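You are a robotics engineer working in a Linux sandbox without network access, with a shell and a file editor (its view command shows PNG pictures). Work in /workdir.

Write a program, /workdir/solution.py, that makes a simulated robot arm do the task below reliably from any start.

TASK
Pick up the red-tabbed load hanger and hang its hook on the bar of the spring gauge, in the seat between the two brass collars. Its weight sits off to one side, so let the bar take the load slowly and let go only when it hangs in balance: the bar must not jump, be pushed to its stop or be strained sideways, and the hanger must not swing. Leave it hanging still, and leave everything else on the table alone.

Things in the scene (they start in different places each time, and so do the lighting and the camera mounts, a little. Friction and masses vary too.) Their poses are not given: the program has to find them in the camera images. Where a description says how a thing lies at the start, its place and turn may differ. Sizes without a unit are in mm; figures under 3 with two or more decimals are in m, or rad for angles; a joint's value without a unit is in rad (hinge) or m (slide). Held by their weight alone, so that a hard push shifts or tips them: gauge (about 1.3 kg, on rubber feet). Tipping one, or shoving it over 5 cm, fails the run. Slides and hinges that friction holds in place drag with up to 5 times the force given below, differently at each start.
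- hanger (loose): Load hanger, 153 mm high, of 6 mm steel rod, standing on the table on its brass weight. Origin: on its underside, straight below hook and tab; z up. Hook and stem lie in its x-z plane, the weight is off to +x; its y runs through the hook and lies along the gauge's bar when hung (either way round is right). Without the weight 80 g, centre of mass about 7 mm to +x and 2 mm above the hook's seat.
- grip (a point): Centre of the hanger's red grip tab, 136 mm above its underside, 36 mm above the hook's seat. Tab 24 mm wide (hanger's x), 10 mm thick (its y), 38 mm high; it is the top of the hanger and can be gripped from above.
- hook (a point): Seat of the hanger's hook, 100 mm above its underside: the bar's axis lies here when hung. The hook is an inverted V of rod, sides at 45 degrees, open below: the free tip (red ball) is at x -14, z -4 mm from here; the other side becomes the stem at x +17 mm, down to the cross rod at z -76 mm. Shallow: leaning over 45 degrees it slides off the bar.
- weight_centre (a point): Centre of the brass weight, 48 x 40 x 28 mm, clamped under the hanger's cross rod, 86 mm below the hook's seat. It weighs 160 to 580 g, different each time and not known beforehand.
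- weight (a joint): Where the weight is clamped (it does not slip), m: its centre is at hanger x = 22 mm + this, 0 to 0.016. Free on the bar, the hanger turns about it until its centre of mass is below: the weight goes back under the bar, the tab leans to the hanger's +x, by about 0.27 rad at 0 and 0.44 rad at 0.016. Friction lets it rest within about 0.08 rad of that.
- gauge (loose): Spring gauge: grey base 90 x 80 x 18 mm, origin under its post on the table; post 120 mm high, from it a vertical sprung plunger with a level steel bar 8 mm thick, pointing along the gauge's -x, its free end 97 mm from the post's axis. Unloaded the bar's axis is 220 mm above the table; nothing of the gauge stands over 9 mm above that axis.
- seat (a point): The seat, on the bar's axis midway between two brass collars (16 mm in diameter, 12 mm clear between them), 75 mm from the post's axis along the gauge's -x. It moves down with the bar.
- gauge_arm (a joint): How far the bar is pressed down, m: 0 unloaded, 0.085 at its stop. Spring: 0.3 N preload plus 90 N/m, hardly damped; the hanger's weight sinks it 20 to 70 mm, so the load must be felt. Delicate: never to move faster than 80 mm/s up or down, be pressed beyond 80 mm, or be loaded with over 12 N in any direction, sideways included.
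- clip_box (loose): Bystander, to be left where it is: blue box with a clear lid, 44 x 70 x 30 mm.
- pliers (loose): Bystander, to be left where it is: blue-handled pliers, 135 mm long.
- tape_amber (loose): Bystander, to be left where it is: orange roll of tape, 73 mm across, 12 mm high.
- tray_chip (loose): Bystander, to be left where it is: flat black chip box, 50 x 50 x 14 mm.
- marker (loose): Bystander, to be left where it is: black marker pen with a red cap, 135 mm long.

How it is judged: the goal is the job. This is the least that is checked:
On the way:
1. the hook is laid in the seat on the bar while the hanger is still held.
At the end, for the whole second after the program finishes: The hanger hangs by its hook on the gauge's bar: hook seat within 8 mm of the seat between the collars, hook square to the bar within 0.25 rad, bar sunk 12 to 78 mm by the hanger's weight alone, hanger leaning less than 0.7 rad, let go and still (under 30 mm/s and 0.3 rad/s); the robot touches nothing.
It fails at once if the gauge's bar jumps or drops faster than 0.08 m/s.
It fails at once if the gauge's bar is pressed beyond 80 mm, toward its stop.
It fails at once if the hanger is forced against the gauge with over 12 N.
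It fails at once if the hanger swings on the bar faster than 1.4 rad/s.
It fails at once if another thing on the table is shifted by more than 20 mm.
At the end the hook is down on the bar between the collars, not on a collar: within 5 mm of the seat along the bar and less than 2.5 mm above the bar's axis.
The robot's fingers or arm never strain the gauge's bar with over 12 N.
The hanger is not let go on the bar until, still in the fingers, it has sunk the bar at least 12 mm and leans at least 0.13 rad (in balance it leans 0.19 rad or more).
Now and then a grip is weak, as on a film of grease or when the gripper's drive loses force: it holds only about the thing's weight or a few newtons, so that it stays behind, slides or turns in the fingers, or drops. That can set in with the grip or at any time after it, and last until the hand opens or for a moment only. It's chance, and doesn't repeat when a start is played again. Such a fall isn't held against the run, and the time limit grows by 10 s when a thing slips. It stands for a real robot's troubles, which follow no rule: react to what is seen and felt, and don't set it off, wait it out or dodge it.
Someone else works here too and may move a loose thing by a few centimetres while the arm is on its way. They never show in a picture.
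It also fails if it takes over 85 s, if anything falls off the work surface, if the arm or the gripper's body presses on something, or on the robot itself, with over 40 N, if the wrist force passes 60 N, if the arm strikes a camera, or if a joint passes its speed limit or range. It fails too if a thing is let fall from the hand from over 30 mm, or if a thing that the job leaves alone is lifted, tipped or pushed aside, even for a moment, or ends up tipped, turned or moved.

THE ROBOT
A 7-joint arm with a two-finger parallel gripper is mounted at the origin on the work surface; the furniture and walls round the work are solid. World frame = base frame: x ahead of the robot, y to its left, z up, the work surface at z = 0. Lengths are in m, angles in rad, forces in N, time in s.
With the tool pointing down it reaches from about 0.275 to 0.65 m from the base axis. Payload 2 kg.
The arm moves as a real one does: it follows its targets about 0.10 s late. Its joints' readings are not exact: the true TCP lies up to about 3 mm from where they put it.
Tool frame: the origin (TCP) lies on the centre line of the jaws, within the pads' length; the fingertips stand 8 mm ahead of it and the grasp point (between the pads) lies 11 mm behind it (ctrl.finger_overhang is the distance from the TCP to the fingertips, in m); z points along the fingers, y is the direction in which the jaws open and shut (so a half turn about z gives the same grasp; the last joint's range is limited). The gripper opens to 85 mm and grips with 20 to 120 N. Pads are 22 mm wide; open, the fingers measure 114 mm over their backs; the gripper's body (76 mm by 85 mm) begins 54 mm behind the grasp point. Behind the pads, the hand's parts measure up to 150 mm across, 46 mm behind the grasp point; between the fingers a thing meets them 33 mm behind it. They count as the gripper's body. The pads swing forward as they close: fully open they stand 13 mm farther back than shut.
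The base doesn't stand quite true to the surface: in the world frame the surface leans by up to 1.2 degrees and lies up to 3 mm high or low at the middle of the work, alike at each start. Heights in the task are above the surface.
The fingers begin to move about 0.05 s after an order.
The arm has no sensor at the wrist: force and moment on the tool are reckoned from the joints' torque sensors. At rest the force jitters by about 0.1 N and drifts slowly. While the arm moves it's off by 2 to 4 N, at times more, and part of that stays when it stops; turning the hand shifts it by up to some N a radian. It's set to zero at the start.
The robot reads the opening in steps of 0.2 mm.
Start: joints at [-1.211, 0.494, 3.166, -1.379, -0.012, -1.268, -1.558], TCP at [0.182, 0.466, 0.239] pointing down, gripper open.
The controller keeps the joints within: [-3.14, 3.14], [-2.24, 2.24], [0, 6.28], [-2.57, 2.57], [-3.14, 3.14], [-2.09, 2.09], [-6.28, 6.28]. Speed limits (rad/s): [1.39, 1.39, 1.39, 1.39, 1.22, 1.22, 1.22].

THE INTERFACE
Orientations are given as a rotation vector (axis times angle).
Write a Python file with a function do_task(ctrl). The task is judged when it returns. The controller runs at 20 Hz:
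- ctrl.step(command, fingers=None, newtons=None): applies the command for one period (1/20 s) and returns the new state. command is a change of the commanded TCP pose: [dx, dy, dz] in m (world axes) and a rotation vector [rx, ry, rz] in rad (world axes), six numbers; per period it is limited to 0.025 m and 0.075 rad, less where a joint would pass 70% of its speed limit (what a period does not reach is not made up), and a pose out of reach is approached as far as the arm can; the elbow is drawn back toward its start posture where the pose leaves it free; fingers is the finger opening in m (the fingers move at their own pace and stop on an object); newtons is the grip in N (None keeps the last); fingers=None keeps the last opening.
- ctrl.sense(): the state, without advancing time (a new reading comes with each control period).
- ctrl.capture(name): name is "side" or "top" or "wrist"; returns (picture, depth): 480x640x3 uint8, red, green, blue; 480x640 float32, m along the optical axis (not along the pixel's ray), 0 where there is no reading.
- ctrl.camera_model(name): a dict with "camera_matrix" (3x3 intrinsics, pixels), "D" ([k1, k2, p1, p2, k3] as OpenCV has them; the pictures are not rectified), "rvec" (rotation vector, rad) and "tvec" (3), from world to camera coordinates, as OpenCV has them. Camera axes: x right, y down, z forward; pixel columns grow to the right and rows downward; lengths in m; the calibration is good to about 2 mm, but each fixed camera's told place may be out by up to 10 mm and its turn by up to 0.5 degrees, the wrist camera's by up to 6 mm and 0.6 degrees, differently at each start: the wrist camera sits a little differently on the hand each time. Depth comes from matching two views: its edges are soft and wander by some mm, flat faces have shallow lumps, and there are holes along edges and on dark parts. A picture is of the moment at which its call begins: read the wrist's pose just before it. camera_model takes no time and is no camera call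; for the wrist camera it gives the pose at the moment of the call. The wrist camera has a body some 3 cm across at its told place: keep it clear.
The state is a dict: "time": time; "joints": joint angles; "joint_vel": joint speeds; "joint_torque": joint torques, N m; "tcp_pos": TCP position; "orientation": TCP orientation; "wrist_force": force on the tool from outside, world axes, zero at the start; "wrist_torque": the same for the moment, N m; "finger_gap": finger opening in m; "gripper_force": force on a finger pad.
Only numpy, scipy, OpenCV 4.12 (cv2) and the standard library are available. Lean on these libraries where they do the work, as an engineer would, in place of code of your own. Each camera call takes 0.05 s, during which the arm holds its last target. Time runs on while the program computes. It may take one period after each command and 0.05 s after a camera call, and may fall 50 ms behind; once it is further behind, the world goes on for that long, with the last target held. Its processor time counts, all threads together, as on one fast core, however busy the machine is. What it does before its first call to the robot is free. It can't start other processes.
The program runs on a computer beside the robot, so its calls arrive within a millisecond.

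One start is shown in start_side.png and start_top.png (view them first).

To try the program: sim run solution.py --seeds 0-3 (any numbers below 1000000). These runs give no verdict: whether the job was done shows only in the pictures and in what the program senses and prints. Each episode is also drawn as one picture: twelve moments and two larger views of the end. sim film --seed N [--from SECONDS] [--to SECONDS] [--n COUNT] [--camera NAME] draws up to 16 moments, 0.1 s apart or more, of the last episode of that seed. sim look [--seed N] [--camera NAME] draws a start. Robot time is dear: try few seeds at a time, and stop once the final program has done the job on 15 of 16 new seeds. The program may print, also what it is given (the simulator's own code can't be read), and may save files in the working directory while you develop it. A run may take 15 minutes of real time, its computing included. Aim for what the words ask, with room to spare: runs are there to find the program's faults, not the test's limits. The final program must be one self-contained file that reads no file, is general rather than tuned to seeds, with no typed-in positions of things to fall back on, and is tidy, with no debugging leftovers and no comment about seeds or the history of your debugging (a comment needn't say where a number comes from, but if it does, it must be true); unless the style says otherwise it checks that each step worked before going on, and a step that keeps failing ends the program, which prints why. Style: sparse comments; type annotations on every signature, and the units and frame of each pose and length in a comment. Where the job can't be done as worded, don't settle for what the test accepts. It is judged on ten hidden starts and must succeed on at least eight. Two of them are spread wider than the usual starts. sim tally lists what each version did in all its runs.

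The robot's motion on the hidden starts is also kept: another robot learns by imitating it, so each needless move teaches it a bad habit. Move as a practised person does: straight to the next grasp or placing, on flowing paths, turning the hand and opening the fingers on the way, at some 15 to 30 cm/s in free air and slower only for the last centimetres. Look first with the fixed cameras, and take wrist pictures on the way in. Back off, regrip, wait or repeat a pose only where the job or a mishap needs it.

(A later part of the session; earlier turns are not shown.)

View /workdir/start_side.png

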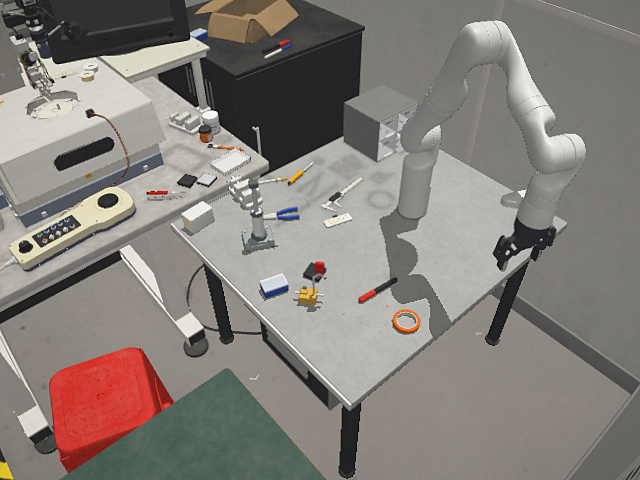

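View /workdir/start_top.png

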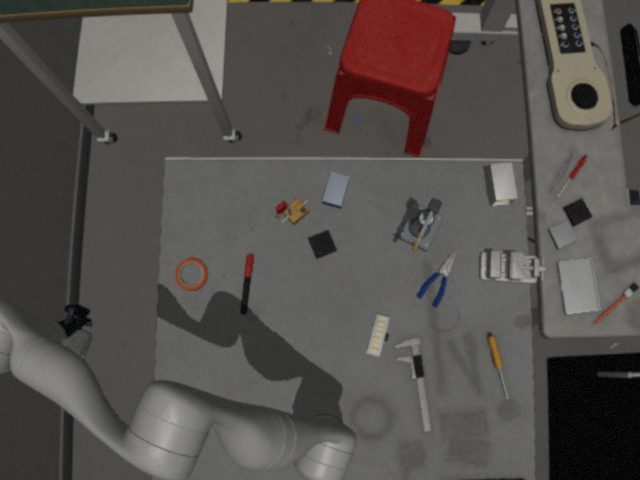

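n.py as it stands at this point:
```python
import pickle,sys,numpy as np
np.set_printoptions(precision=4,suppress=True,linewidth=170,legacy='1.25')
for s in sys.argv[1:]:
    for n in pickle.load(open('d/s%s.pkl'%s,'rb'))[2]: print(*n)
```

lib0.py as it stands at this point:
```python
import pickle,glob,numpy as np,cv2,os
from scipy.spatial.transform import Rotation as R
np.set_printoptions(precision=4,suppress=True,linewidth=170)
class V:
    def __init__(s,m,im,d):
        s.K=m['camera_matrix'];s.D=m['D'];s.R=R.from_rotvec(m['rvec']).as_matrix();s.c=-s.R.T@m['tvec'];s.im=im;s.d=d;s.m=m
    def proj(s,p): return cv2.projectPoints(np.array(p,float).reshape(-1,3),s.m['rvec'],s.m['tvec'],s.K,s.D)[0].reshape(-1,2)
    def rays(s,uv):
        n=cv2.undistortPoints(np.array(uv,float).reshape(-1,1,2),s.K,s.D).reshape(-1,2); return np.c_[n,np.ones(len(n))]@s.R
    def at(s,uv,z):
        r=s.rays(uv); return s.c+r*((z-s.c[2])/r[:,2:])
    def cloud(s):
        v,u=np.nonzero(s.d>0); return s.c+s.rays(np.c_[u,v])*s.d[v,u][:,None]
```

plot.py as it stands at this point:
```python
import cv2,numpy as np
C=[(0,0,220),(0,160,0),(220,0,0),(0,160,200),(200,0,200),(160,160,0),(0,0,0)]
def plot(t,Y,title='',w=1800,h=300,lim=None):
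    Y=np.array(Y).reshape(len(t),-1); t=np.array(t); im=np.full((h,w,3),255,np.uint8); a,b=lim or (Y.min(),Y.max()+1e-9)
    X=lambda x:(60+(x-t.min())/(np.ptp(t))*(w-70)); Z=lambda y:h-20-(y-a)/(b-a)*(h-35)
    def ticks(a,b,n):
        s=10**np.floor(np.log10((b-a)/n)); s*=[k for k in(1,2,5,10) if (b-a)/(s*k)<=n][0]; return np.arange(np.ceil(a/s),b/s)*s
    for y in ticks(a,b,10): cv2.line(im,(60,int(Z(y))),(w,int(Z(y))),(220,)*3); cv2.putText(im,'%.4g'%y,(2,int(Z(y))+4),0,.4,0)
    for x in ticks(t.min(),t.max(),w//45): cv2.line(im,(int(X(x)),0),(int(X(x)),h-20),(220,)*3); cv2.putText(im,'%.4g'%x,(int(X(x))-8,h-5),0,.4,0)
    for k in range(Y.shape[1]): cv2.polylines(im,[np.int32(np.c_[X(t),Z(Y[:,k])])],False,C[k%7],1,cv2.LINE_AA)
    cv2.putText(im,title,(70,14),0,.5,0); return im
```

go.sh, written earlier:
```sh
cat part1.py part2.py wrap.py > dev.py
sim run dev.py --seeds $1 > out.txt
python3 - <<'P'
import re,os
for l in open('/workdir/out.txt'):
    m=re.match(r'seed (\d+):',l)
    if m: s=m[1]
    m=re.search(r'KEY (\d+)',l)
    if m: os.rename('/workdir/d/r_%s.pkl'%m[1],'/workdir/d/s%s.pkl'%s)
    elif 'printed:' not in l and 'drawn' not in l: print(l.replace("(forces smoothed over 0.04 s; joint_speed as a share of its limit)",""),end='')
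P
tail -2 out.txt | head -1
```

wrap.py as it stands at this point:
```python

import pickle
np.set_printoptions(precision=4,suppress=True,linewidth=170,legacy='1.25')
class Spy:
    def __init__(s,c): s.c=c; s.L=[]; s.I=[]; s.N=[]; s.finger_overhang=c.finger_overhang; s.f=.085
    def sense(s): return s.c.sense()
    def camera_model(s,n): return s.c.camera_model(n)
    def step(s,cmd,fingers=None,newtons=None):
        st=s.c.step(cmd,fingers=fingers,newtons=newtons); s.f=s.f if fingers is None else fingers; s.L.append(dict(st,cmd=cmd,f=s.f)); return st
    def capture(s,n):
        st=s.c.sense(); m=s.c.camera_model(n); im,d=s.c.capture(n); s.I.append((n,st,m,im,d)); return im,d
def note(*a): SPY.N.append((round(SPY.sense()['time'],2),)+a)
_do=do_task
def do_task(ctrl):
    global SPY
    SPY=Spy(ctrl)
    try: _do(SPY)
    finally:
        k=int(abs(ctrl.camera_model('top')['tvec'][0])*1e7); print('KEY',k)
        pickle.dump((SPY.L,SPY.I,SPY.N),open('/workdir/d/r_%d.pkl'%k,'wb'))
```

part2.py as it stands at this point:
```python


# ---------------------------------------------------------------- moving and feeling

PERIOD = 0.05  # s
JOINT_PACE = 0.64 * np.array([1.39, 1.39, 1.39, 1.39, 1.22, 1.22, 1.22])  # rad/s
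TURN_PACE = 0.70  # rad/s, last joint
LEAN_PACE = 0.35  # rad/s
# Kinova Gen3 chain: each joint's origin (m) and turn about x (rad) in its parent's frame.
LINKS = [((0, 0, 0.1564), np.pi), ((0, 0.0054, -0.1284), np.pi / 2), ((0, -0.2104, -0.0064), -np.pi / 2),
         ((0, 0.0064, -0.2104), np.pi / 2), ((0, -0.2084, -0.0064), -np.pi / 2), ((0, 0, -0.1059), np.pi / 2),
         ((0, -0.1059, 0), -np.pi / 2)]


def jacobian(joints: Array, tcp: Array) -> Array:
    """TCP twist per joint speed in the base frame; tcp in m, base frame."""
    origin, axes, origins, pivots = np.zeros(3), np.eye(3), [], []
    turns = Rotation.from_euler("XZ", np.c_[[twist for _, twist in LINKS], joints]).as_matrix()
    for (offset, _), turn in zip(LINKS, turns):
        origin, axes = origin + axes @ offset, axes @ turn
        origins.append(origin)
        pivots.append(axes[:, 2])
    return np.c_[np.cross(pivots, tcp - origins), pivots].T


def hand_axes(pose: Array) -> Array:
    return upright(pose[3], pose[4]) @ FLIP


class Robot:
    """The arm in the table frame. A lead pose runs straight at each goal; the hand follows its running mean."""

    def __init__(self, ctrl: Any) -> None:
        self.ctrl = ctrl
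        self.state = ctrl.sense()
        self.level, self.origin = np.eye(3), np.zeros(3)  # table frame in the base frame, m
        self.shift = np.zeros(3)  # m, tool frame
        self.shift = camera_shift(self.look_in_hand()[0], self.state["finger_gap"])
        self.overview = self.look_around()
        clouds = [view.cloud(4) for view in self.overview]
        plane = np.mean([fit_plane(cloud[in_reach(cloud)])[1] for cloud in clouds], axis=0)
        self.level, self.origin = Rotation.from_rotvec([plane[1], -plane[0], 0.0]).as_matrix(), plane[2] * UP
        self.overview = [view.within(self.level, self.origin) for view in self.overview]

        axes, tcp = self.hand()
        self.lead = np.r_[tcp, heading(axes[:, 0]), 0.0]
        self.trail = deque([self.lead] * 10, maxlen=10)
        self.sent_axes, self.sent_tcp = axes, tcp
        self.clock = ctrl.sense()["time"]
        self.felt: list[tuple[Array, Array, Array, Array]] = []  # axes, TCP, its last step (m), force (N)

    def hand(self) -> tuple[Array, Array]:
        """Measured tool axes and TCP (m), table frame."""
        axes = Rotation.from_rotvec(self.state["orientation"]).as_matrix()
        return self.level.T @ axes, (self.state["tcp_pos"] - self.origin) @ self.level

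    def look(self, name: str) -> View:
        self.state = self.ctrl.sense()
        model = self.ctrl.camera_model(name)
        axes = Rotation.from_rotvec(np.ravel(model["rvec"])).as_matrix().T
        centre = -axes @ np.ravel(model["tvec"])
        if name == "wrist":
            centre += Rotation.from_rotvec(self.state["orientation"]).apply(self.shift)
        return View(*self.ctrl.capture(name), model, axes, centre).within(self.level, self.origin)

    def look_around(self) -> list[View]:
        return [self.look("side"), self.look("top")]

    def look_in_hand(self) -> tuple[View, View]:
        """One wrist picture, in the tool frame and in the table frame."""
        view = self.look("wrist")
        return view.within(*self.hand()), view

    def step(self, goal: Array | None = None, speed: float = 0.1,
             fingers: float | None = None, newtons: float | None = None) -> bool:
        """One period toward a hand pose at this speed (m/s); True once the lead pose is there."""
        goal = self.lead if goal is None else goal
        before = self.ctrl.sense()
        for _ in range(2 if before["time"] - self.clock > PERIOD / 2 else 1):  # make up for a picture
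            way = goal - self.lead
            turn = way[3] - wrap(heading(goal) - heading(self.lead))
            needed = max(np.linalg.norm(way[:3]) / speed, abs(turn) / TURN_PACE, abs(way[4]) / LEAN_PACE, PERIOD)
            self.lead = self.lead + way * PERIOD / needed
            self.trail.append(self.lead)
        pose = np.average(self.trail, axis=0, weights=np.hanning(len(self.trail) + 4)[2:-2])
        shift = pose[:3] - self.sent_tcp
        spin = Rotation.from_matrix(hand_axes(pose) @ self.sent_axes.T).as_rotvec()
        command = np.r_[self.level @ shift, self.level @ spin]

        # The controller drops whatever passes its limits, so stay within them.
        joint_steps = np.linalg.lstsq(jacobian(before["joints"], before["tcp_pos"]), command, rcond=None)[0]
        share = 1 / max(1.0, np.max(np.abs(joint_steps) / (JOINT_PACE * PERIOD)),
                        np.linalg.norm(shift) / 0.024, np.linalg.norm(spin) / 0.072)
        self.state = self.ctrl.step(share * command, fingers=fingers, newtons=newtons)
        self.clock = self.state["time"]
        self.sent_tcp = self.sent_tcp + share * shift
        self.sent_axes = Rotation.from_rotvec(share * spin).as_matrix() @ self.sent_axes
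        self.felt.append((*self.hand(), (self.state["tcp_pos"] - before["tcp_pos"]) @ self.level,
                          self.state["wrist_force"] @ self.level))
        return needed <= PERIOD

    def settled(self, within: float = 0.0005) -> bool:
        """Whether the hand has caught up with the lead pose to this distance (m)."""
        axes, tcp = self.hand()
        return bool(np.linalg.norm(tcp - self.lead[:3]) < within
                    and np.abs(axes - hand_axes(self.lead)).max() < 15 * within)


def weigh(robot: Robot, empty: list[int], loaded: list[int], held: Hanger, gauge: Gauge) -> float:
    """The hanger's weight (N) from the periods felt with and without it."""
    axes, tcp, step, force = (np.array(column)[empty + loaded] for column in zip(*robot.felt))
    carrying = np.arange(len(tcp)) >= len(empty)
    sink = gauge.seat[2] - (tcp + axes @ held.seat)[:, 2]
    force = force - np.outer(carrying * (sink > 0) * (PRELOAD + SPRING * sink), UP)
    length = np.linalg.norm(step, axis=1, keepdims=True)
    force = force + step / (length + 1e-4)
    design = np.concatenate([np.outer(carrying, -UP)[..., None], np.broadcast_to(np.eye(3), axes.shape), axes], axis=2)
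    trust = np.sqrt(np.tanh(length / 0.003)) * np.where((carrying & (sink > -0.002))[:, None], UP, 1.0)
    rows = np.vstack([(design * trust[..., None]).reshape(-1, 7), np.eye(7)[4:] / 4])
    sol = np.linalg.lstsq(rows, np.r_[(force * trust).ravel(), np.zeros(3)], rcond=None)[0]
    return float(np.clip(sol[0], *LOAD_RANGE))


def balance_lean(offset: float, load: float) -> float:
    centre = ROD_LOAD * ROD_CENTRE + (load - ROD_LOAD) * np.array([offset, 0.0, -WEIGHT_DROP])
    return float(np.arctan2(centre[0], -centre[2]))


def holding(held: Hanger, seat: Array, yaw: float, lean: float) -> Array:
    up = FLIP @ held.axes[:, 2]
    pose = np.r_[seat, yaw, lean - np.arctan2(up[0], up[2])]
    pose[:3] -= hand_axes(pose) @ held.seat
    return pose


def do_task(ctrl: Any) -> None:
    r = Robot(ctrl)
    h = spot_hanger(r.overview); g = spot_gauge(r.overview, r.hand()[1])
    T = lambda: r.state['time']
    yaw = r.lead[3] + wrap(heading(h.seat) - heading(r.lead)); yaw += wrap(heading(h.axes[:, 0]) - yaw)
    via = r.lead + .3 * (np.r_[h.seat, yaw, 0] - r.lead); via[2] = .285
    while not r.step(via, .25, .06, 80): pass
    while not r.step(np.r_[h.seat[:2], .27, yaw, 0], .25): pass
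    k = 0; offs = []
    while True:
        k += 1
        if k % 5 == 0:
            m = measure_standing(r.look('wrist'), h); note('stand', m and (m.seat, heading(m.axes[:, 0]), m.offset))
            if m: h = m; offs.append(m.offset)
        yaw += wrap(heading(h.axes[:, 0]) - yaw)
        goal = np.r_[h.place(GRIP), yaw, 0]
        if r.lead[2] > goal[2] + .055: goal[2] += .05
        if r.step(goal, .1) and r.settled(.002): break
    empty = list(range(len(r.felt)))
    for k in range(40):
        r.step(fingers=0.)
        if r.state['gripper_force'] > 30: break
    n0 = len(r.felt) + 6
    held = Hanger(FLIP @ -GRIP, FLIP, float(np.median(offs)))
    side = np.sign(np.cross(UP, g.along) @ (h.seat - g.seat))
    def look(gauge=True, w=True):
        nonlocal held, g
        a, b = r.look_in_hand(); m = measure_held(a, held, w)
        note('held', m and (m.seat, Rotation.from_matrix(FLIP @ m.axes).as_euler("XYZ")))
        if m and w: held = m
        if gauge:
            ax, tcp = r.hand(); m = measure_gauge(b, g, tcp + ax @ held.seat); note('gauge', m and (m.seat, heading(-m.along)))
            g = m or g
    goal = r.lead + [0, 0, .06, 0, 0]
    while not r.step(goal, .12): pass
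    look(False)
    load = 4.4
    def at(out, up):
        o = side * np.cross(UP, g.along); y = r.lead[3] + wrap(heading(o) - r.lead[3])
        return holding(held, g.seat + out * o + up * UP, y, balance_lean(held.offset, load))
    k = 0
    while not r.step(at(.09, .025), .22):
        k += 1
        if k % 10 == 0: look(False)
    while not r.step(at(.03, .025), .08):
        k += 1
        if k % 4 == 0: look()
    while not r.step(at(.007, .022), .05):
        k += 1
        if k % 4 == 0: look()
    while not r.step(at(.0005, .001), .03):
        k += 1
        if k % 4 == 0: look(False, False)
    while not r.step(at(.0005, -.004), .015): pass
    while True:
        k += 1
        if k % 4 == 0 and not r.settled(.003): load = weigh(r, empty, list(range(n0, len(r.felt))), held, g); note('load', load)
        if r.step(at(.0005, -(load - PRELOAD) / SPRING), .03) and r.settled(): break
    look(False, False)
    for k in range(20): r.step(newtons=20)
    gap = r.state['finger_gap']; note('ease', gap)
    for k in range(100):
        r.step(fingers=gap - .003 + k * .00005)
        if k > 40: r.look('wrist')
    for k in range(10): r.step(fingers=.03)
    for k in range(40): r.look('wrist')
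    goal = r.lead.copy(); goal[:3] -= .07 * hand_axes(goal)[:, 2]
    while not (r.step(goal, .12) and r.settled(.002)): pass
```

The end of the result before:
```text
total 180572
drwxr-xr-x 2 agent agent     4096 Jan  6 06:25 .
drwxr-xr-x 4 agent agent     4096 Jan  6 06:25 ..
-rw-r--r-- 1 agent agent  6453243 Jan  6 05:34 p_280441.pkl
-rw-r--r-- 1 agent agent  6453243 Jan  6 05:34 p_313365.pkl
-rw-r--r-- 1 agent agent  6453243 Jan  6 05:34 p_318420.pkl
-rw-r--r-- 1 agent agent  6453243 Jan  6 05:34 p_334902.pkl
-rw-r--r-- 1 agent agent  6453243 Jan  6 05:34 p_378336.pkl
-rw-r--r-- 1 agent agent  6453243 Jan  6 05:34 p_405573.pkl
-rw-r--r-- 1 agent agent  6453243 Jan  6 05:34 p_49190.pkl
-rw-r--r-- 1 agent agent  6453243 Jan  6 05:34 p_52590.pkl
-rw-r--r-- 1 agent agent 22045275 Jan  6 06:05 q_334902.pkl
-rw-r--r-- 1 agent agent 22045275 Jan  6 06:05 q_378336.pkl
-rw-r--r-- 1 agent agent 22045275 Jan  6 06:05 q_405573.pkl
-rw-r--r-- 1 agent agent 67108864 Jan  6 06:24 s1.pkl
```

```bash
cd /workdir; python3 - <<'E'
s=open('wrap.py').read()
s=s.replace("        pickle.dump((SPY.L,SPY.I,","        SPY.I=[(n,st,m,cv2.imencode('.jpg',im,[1,97,cv2.IMWRITE_JPEG_SAMPLING_FACTOR,cv2.IMWRITE_JPEG_SAMPLING_FACTOR_444])[1],cv2.imencode('.png',np.uint16(np.clip(d,0,6)*1e4))[1]) for n,st,m,im,d in SPY.I[:115]]\n        pickle.dump((SPY.L,SPY.I,")
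s=s.replace("        st=s.c.step(","        assert s.c.sense()['time']<78\n        st=s.c.step(")
open('wrap.py','w').write(s)
s=open('part2.py').read()
s=s.replace(".03) and r.settled(): break",".03) and np.ptp(r.trail,axis=0).max()<1e-4: break").replace("if k > 40: r.look('wrist')","if k > 40 and k%2: look(False,False)").replace("for k in range(40): r.look('wrist')","for k in range(30): look(False,False)")
open('part2.py','w').write(s)
E
bash go.sh 0-1; python3 n.py 0; python3 n.py 1 | head -60
cat > pl.py <<'E'
import sys
from lib0 import *; from plot import *
P=[]
for s in sys.argv[1:]:
    L,I,N=pickle.load(open('d/s%s.pkl'%s,'rb')); g=lambda k:np.array([l[k] for l in L]); t=g('time')
    e=g('tcp_pos')-I[0][1]['tcp_pos']-np.cumsum(g('cmd')[:,:3],0)
    P+=[plot(t,g('wrist_force'),'F'),plot(t,np.c_[g('gripper_force'),g('finger_gap')*1e3,g('f')*1e3],'grip',lim=(0,30),h=250),plot(t,e*1e3,'err',lim=(-3,3),h=200)]
cv2.imwrite('b.png',np.vstack(P))
E
python3 pl.py 0 1
```

View /workdir/b.png

```text
seed 0: ran (23.85 s, 0.7 s of it while the program computed)
  peaks : {'wrist_N': 6.75, 'joint_speed': 0.59}
seed 1: ran (24.78 s, 0.73 s of it while the program computed)
  peaks : {'wrist_N': 6.76, 'joint_speed': 0.5}
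2 run
seed 1 drawn, picture: /workdir/pics/film_15_1.png
2.17 stand (array([0.5394, 0.2722, 0.1084]), 0.40600965145230505, 0.03762166127045684)
2.47 stand (array([0.5394, 0.2723, 0.1078]), 0.40583411370344674, 0.03754212839097125)
2.77 stand (array([0.5395, 0.2727, 0.1059]), 0.406226422321335, 0.03776399385352872)
3.07 stand (array([0.5396, 0.2731, 0.1047]), 0.40604404265666, 0.03783644372522687)
3.37 stand (array([0.5397, 0.2734, 0.104 ]), 0.4066403624770988, 0.03772151759375199)
3.67 stand (array([0.5397, 0.2737, 0.1037]), 0.40619660177900335, 0.037673703258579466)
4.72 held (array([0.0003, 0.    , 0.0282]), array([-0.01 , -0.005,  0.   ]))
5.27 held (array([0.0003, 0.0001, 0.0282]), array([-0.0096, -0.005 , -0.    ]))
5.82 held (array([0.0005, 0.0001, 0.0283]), array([-0.0087, -0.0062, -0.    ]))
6.37 held (array([0.0005, 0.    , 0.0282]), array([-0.0091, -0.0075,  0.    ]))
6.57 held (array([0.0006, 0.    , 0.0285]), array([-0.0078, -0.0069,  0.    ]))
6.57 gauge None
6.82 held (array([0.0005, 0.    , 0.0283]), array([-0.0078, -0.007 ,  0.    ]))
6.82 gauge (array([ 0.4784, -0.095 ,  0.2281]), -0.39117172070545747)
7.07 held (array([0.0006, 0.0001, 0.0284]), array([-0.008 , -0.0073,  0.    ]))
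7.07 gauge (array([ 0.4784, -0.0948,  0.2282]), -0.3934426971752305)
7.37 held (array([0.0005, 0.0001, 0.0282]), array([-0.0077, -0.0073,  0.    ]))
7.37 gauge (array([ 0.4784, -0.0946,  0.2285]), -0.4127697572006866)
7.62 held (array([0.0005, 0.0001, 0.0281]), array([-0.0088, -0.0082, -0.    ]))
7.62 gauge (array([ 0.4784, -0.0945,  0.2287]), -0.41700771789655167)
7.92 held (array([0.001 , 0.0001, 0.0302]), array([-0.0114,  0.0092,  0.    ]))
8.17 held (array([0.001 , 0.0001, 0.0304]), array([-0.0123,  0.0107,  0.    ]))
8.42 held (array([0.001 , 0.0001, 0.0302]), array([-0.0129,  0.0086,  0.    ]))
8.97 load 6.474600000000001
9.17 load 6.474600000000001
9.37 load 6.474600000000001
9.57 load 6.474600000000001
9.77 load 6.474600000000001
9.97 load 6.474600000000001
10.17 load 6.474600000000001
10.37 load 6.474600000000001
10.57 load 6.474600000000001
10.77 load 6.474600000000001
10.97 load 6.474600000000001
11.17 load 6.474600000000001
11.52 held (array([0.0009, 0.    , 0.03  ]), array([-0.0119,  0.0109,  0.    ]))
12.52 ease 0.009061
14.67 held (array([0.0009, 0.    , 0.0303]), array([-0.0125,  0.0136,  0.    ]))
14.82 held (array([0.0009, 0.    , 0.0302]), array([-0.0118,  0.0122, -0.    ]))
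14.97 held (array([0.0009, 0.    , 0.0302]), array([-0.0124,  0.0126, -0.    ]))
15.12 held (array([0.0009, 0.0001, 0.0302]), array([-0.0126,  0.0129,  0.    ]))
15.27 held (array([0.0009, 0.    , 0.0302]), array([-0.0123,  0.0128, -0.    ]))
15.42 held (array([0.0008, 0.0001, 0.0301]), array([-0.0125,  0.0125,  0.    ]))
15.57 held (array([0.0009, 0.    , 0.03  ]), array([-0.0116,  0.0107,  0.    ]))
15.72 held (array([0.0009, 0.    , 0.0301]), array([-0.0121,  0.0117,  0.    ]))
15.87 held (array([0.0006, 0.0001, 0.029 ]), array([-0.0117,  0.0028,  0.    ]))
16.02 held (array([0.0008, 0.    , 0.03  ]), array([-0.0127,  0.0108, -0.    ]))
16.17 held (array([0.0009, 0.    , 0.0301]), array([-0.0121,  0.0112, -0.    ]))
16.32 held (array([0.0009, 0.    , 0.0301]), array([-0.0119,  0.0116,  0.    ]))
16.47 held (array([0.0009, 0.    , 0.0299]), array([-0.0117,  0.0101,  0.    ]))
16.62 held (array([0.0008, 0.0001, 0.0299]), array([-0.012 ,  0.0105,  0.    ]))
16.77 held (array([0.0008, 0.0001, 0.0299]), array([-0.012 ,  0.0107,  0.    ]))
16.92 held (array([0.0008, 0.0001, 0.0299]), array([-0.0122,  0.0107, -0.    ]))
17.07 held (array([0.0008, 0.    , 0.0298]), array([-0.0123,  0.01  , -0.    ]))
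17.22 held (array([0.0008, 0.0001, 0.0297]), array([-0.0123,  0.0082, -0.    ]))
17.37 held (array([0.0008, 0.0001, 0.0297]), array([-0.0123,  0.0085, -0.    ]))
17.52 held (array([0.0008, 0.    , 0.03  ]), array([-0.0129,  0.0135,  0.    ]))
17.67 held (array([-0.001 , -0.    ,  0.0297]), array([-0.0116,  0.0269,  0.    ]))
17.82 held (array([-0.0019, -0.0001,  0.0278]), array([-0.0113, -0.0031,  0.    ]))
17.97 held (array([-0.002 , -0.0001,  0.0276]), array([-0.0118, -0.0142, -0.    ]))
18.12 held (array([-0.0021, -0.0001,  0.0273]), array([-0.0115,  0.0016, -0.    ]))
18.27 held (array([-0.002 , -0.0001,  0.0275]), array([-0.0127,  0.0022,  0.    ]))
18.42 held (array([-0.0021, -0.0001,  0.0271]), array([-0.0145, -0.0123,  0.    ]))
18.57 held (array([-0.0022, -0.0001,  0.0266]), array([-0.0145, -0.0119, -0.    ]))
18.72 held (array([-0.0021, -0.0001,  0.0272]), array([-0.015 , -0.0008,  0.    ]))
18.87 held (array([-0.0023, -0.0001,  0.0264]), array([-0.0156, -0.0115,  0.    ]))
19.02 held (array([-0.0023, -0.0001,  0.0264]), array([-0.0155, -0.0128, -0.    ]))
19.57 held (array([-0.0022, -0.0001,  0.0265]), array([-0.0142, -0.0124,  0.    ]))
19.62 held (array([-0.0022, -0.0001,  0.0265]), array([-0.0144, -0.0122,  0.    ]))
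19.67 held (array([-0.0022, -0.0001,  0.0265]), array([-0.0144, -0.0122,  0.    ]))
19.72 held (array([-0.0022, -0.0001,  0.0265]), array([-0.0147, -0.0116, -0.    ]))
19.77 held (array([-0.0022, -0.0001,  0.0265]), array([-0.0144, -0.012 , -0.    ]))
19.82 held (array([-0.0022, -0.0001,  0.0266]), array([-0.0145, -0.0115,  0.    ]))
19.87 held (array([-0.0022, -0.0001,  0.0265]), array([-0.0146, -0.0118,  0.    ]))
19.92 held (array([-0.0022, -0.0001,  0.0266]), array([-0.0144, -0.0116,  0.    ]))
19.97 held (array([-0.0022, -0.0001,  0.0265]), array([-0.0146, -0.0118,  0.    ]))
20.02 held (array([-0.0022, -0.0001,  0.0265]), array([-0.0147, -0.0118, -0.    ]))
20.07 held (array([-0.0022, -0.0001,  0.0265]), array([-0.0147, -0.0118,  0.    ]))
20.12 held (array([-0.0022, -0.0001,  0.0265]), array([-0.0142, -0.0125,  0.    ]))
20.17 held (array([-0.0022, -0.0001,  0.0265]), array([-0.0144, -0.0122,  0.    ]))
20.22 held (array([-0.0022, -0.0001,  0.0265]), array([-0.0142, -0.0122,  0.    ]))
20.27 held (array([-0.0022, -0.0001,  0.0266]), array([-0.0147, -0.0113,  0.    ]))
20.32 held (array([-0.0022, -0.0001,  0.0265]), array([-0.0143, -0.0119,  0.    ]))
20.37 held (array([-0.0022, -0.0001,  0.0265]), array([-0.0146, -0.0119,  0.    ]))
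20.42 held (array([-0.0022, -0.0001,  0.0265]), array([-0.0144, -0.0122,  0.    ]))
20.47 held (array([-0.0022, -0.0001,  0.0265]), array([-0.0144, -0.0122,  0.    ]))
20.52 held (array([-0.0022, -0.0001,  0.0265]), array([-0.0145, -0.0116,  0.    ]))
20.57 held (array([-0.0022, -0.0001,  0.0265]), array([-0.0144, -0.0122,  0.    ]))
20.62 held (array([-0.0022, -0.0001,  0.0265]), array([-0.0142, -0.0125, -0.    ]))
20.67 held (array([-0.0022, -0.0001,  0.0265]), array([-0.0141, -0.0118, -0.    ]))
20.72 held (array([-0.0022, -0.0001,  0.0265]), array([-0.0142, -0.0125,  0.    ]))
20.77 held (array([-0.0022, -0.0001,  0.0265]), array([-0.0146, -0.0121,  0.    ]))
20.82 held (array([-0.0022, -0.0001,  0.0265]), array([-0.0141, -0.0119,  0.    ]))
20.87 held (array([-0.0022, -0.0001,  0.0265]), array([-0.0147, -0.0118,  0.    ]))
20.92 held (array([-0.0022, -0.0001,  0.0265]), array([-0.0146, -0.012 ,  0.    ]))
20.97 held (array([-0.0022, -0.0001,  0.0265]), array([-0.0146, -0.0121,  0.    ]))
21.02 held (array([-0.0022, -0.0001,  0.0265]), array([-0.0145, -0.0118,  0.    ]))
3.52 stand (array([ 0.529 , -0.2035,  0.1028]), -0.8814260021443604, 0.022979547228545068)
3.82 stand (array([ 0.5289, -0.2032,  0.1028]), -0.8851165872561751, 0.022909886442680587)
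4.12 stand (array([ 0.5289, -0.2032,  0.1028]), -0.8817574615523258, 0.02283001969189732)
4.42 stand (array([ 0.5288, -0.203 ,  0.1026]), -0.8814790922662208, 0.023179847245340605)
4.72 stand (array([ 0.5289, -0.2031,  0.1021]), -0.8817706694252645, 0.023023487111541497)
5.02 stand (array([ 0.5292, -0.2032,  0.1017]), -0.8813422408457905, 0.022826169626032962)
6.07 held (array([ 0.0003, -0.    ,  0.028 ]), array([-0.0006, -0.0071, -0.    ]))
6.62 held (array([ 0.0002, -0.    ,  0.0278]), array([ 0.0003, -0.0095,  0.    ]))
7.02 held (array([0.0002, 0.    , 0.0276]), array([-0.001 , -0.0102, -0.    ]))
7.02 gauge None
7.27 held (array([0.0003, 0.    , 0.0278]), array([-0.0017, -0.0096,  0.    ]))
7.27 gauge (array([0.4523, 0.0491, 0.2242]), 0.37519173409464096)
7.52 held (array([0.0003, 0.    , 0.0278]), array([-0.0003, -0.0101,  0.    ]))
7.52 gauge (array([0.4525, 0.0488, 0.2243]), 0.385667993266864)
7.82 held (array([0.0004, 0.    , 0.0279]), array([-0.0003, -0.0098, -0.    ]))
7.82 gauge (array([0.4526, 0.0487, 0.2245]), 0.39585253649634655)
8.07 held (array([0.0044, 0.0005, 0.0481]), array([-0.0316,  0.1779,  0.    ]))
8.07 gauge None
8.32 held (array([-0.0001, -0.0001,  0.0251]), array([ 0.0185, -0.0338,  0.    ]))
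8.32 gauge None
8.57 held (array([-0.0002, -0.0001,  0.0247]), array([ 0.0203, -0.0368,  0.    ]))
8.57 gauge None
8.87 held (array([0.0007, 0.    , 0.029 ]), array([-0.0017, -0.0037,  0.    ]))
9.12 held (array([0.0007, 0.    , 0.0291]), array([-0.0019, -0.0032,  0.    ]))
9.37 held (array([0.0007, 0.    , 0.029 ]), array([-0.002, -0.004,  0.   ]))
9.92 load 6.474600000000001
10.12 load 6.474600000000001
10.32 load 6.474600000000001
10.52 load 6.474600000000001
10.72 load 6.474600000000001
10.92 load 6.474600000000001
11.12 load 6.474600000000001
11.32 load 6.474600000000001
11.52 load 6.474600000000001
11.72 load 6.474600000000001
11.92 load 6.474600000000001
12.12 load 6.474600000000001
12.42 held (array([0.0007, 0.    , 0.0292]), array([-0.0023, -0.0006,  0.    ]))
13.42 ease 0.009061
15.57 held (array([0.0007, 0.0001, 0.0295]), array([-0.0028,  0.003 ,  0.    ]))
15.72 held (array([0.0006, 0.    , 0.0292]), array([-0.0021, -0.0003, -0.    ]))
15.87 held (array([0.0006, 0.    , 0.0292]), array([-0.002 ,  0.0001,  0.    ]))
16.02 held (array([0.0007, 0.    , 0.0294]), array([-0.0026,  0.0019,  0.    ]))
16.17 held (array([0.0007, 0.0001, 0.0294]), array([-0.002,  0.002, -0.   ]))
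16.32 held (array([0.0006, 0.    , 0.0292]), array([-0.0021, -0.0003,  0.    ]))
16.47 held (array([0.0006, 0.0001, 0.0293]), array([-0.0031,  0.0019,  0.    ]))
16.62 held (array([0.0006, 0.    , 0.029 ]), array([-0.0019, -0.0005, -0.    ]))
16.77 held (array([0.0006, 0.    , 0.029 ]), array([-0.002 , -0.0009,  0.    ]))
16.92 held (array([0.0006, 0.    , 0.0289]), array([-0.0019, -0.0018,  0.    ]))
17.07 held (array([0.0007, 0.    , 0.0292]), array([-0.0026, -0.    ,  0.    ]))
17.22 held (array([0.0006, 0.    , 0.0288]), array([-0.0031, -0.0037,  0.    ]))
17.37 held (array([0.0006, 0.    , 0.0287]), array([-0.0022, -0.0033, -0.    ]))
17.52 held (array([0.0006, 0.    , 0.0286]), array([-0.0022, -0.0039, -0.    ]))
17.67 held (array([0.0006, 0.    , 0.0287]), array([-0.0019, -0.0033,  0.    ]))
17.82 held (array([0.0006, 0.    , 0.0287]), array([-0.002 , -0.0039,  0.    ]))
17.97 held (array([0.0007, 0.    , 0.0292]), array([-0.0024,  0.0008,  0.    ]))
18.12 held (array([0.0007, 0.    , 0.0292]), array([-0.0025,  0.0002,  0.    ]))
18.27 held (array([0.0007, 0.    , 0.0291]), array([-0.0027, -0.0003,  0.    ]))
18.42 held (array([0.0005, 0.0001, 0.0288]), array([-0.0043, -0.0012, -0.    ]))
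18.57 held (array([-0.0002,  0.0002,  0.0272]), array([-0.0039, -0.0052,  0.    ]))
```

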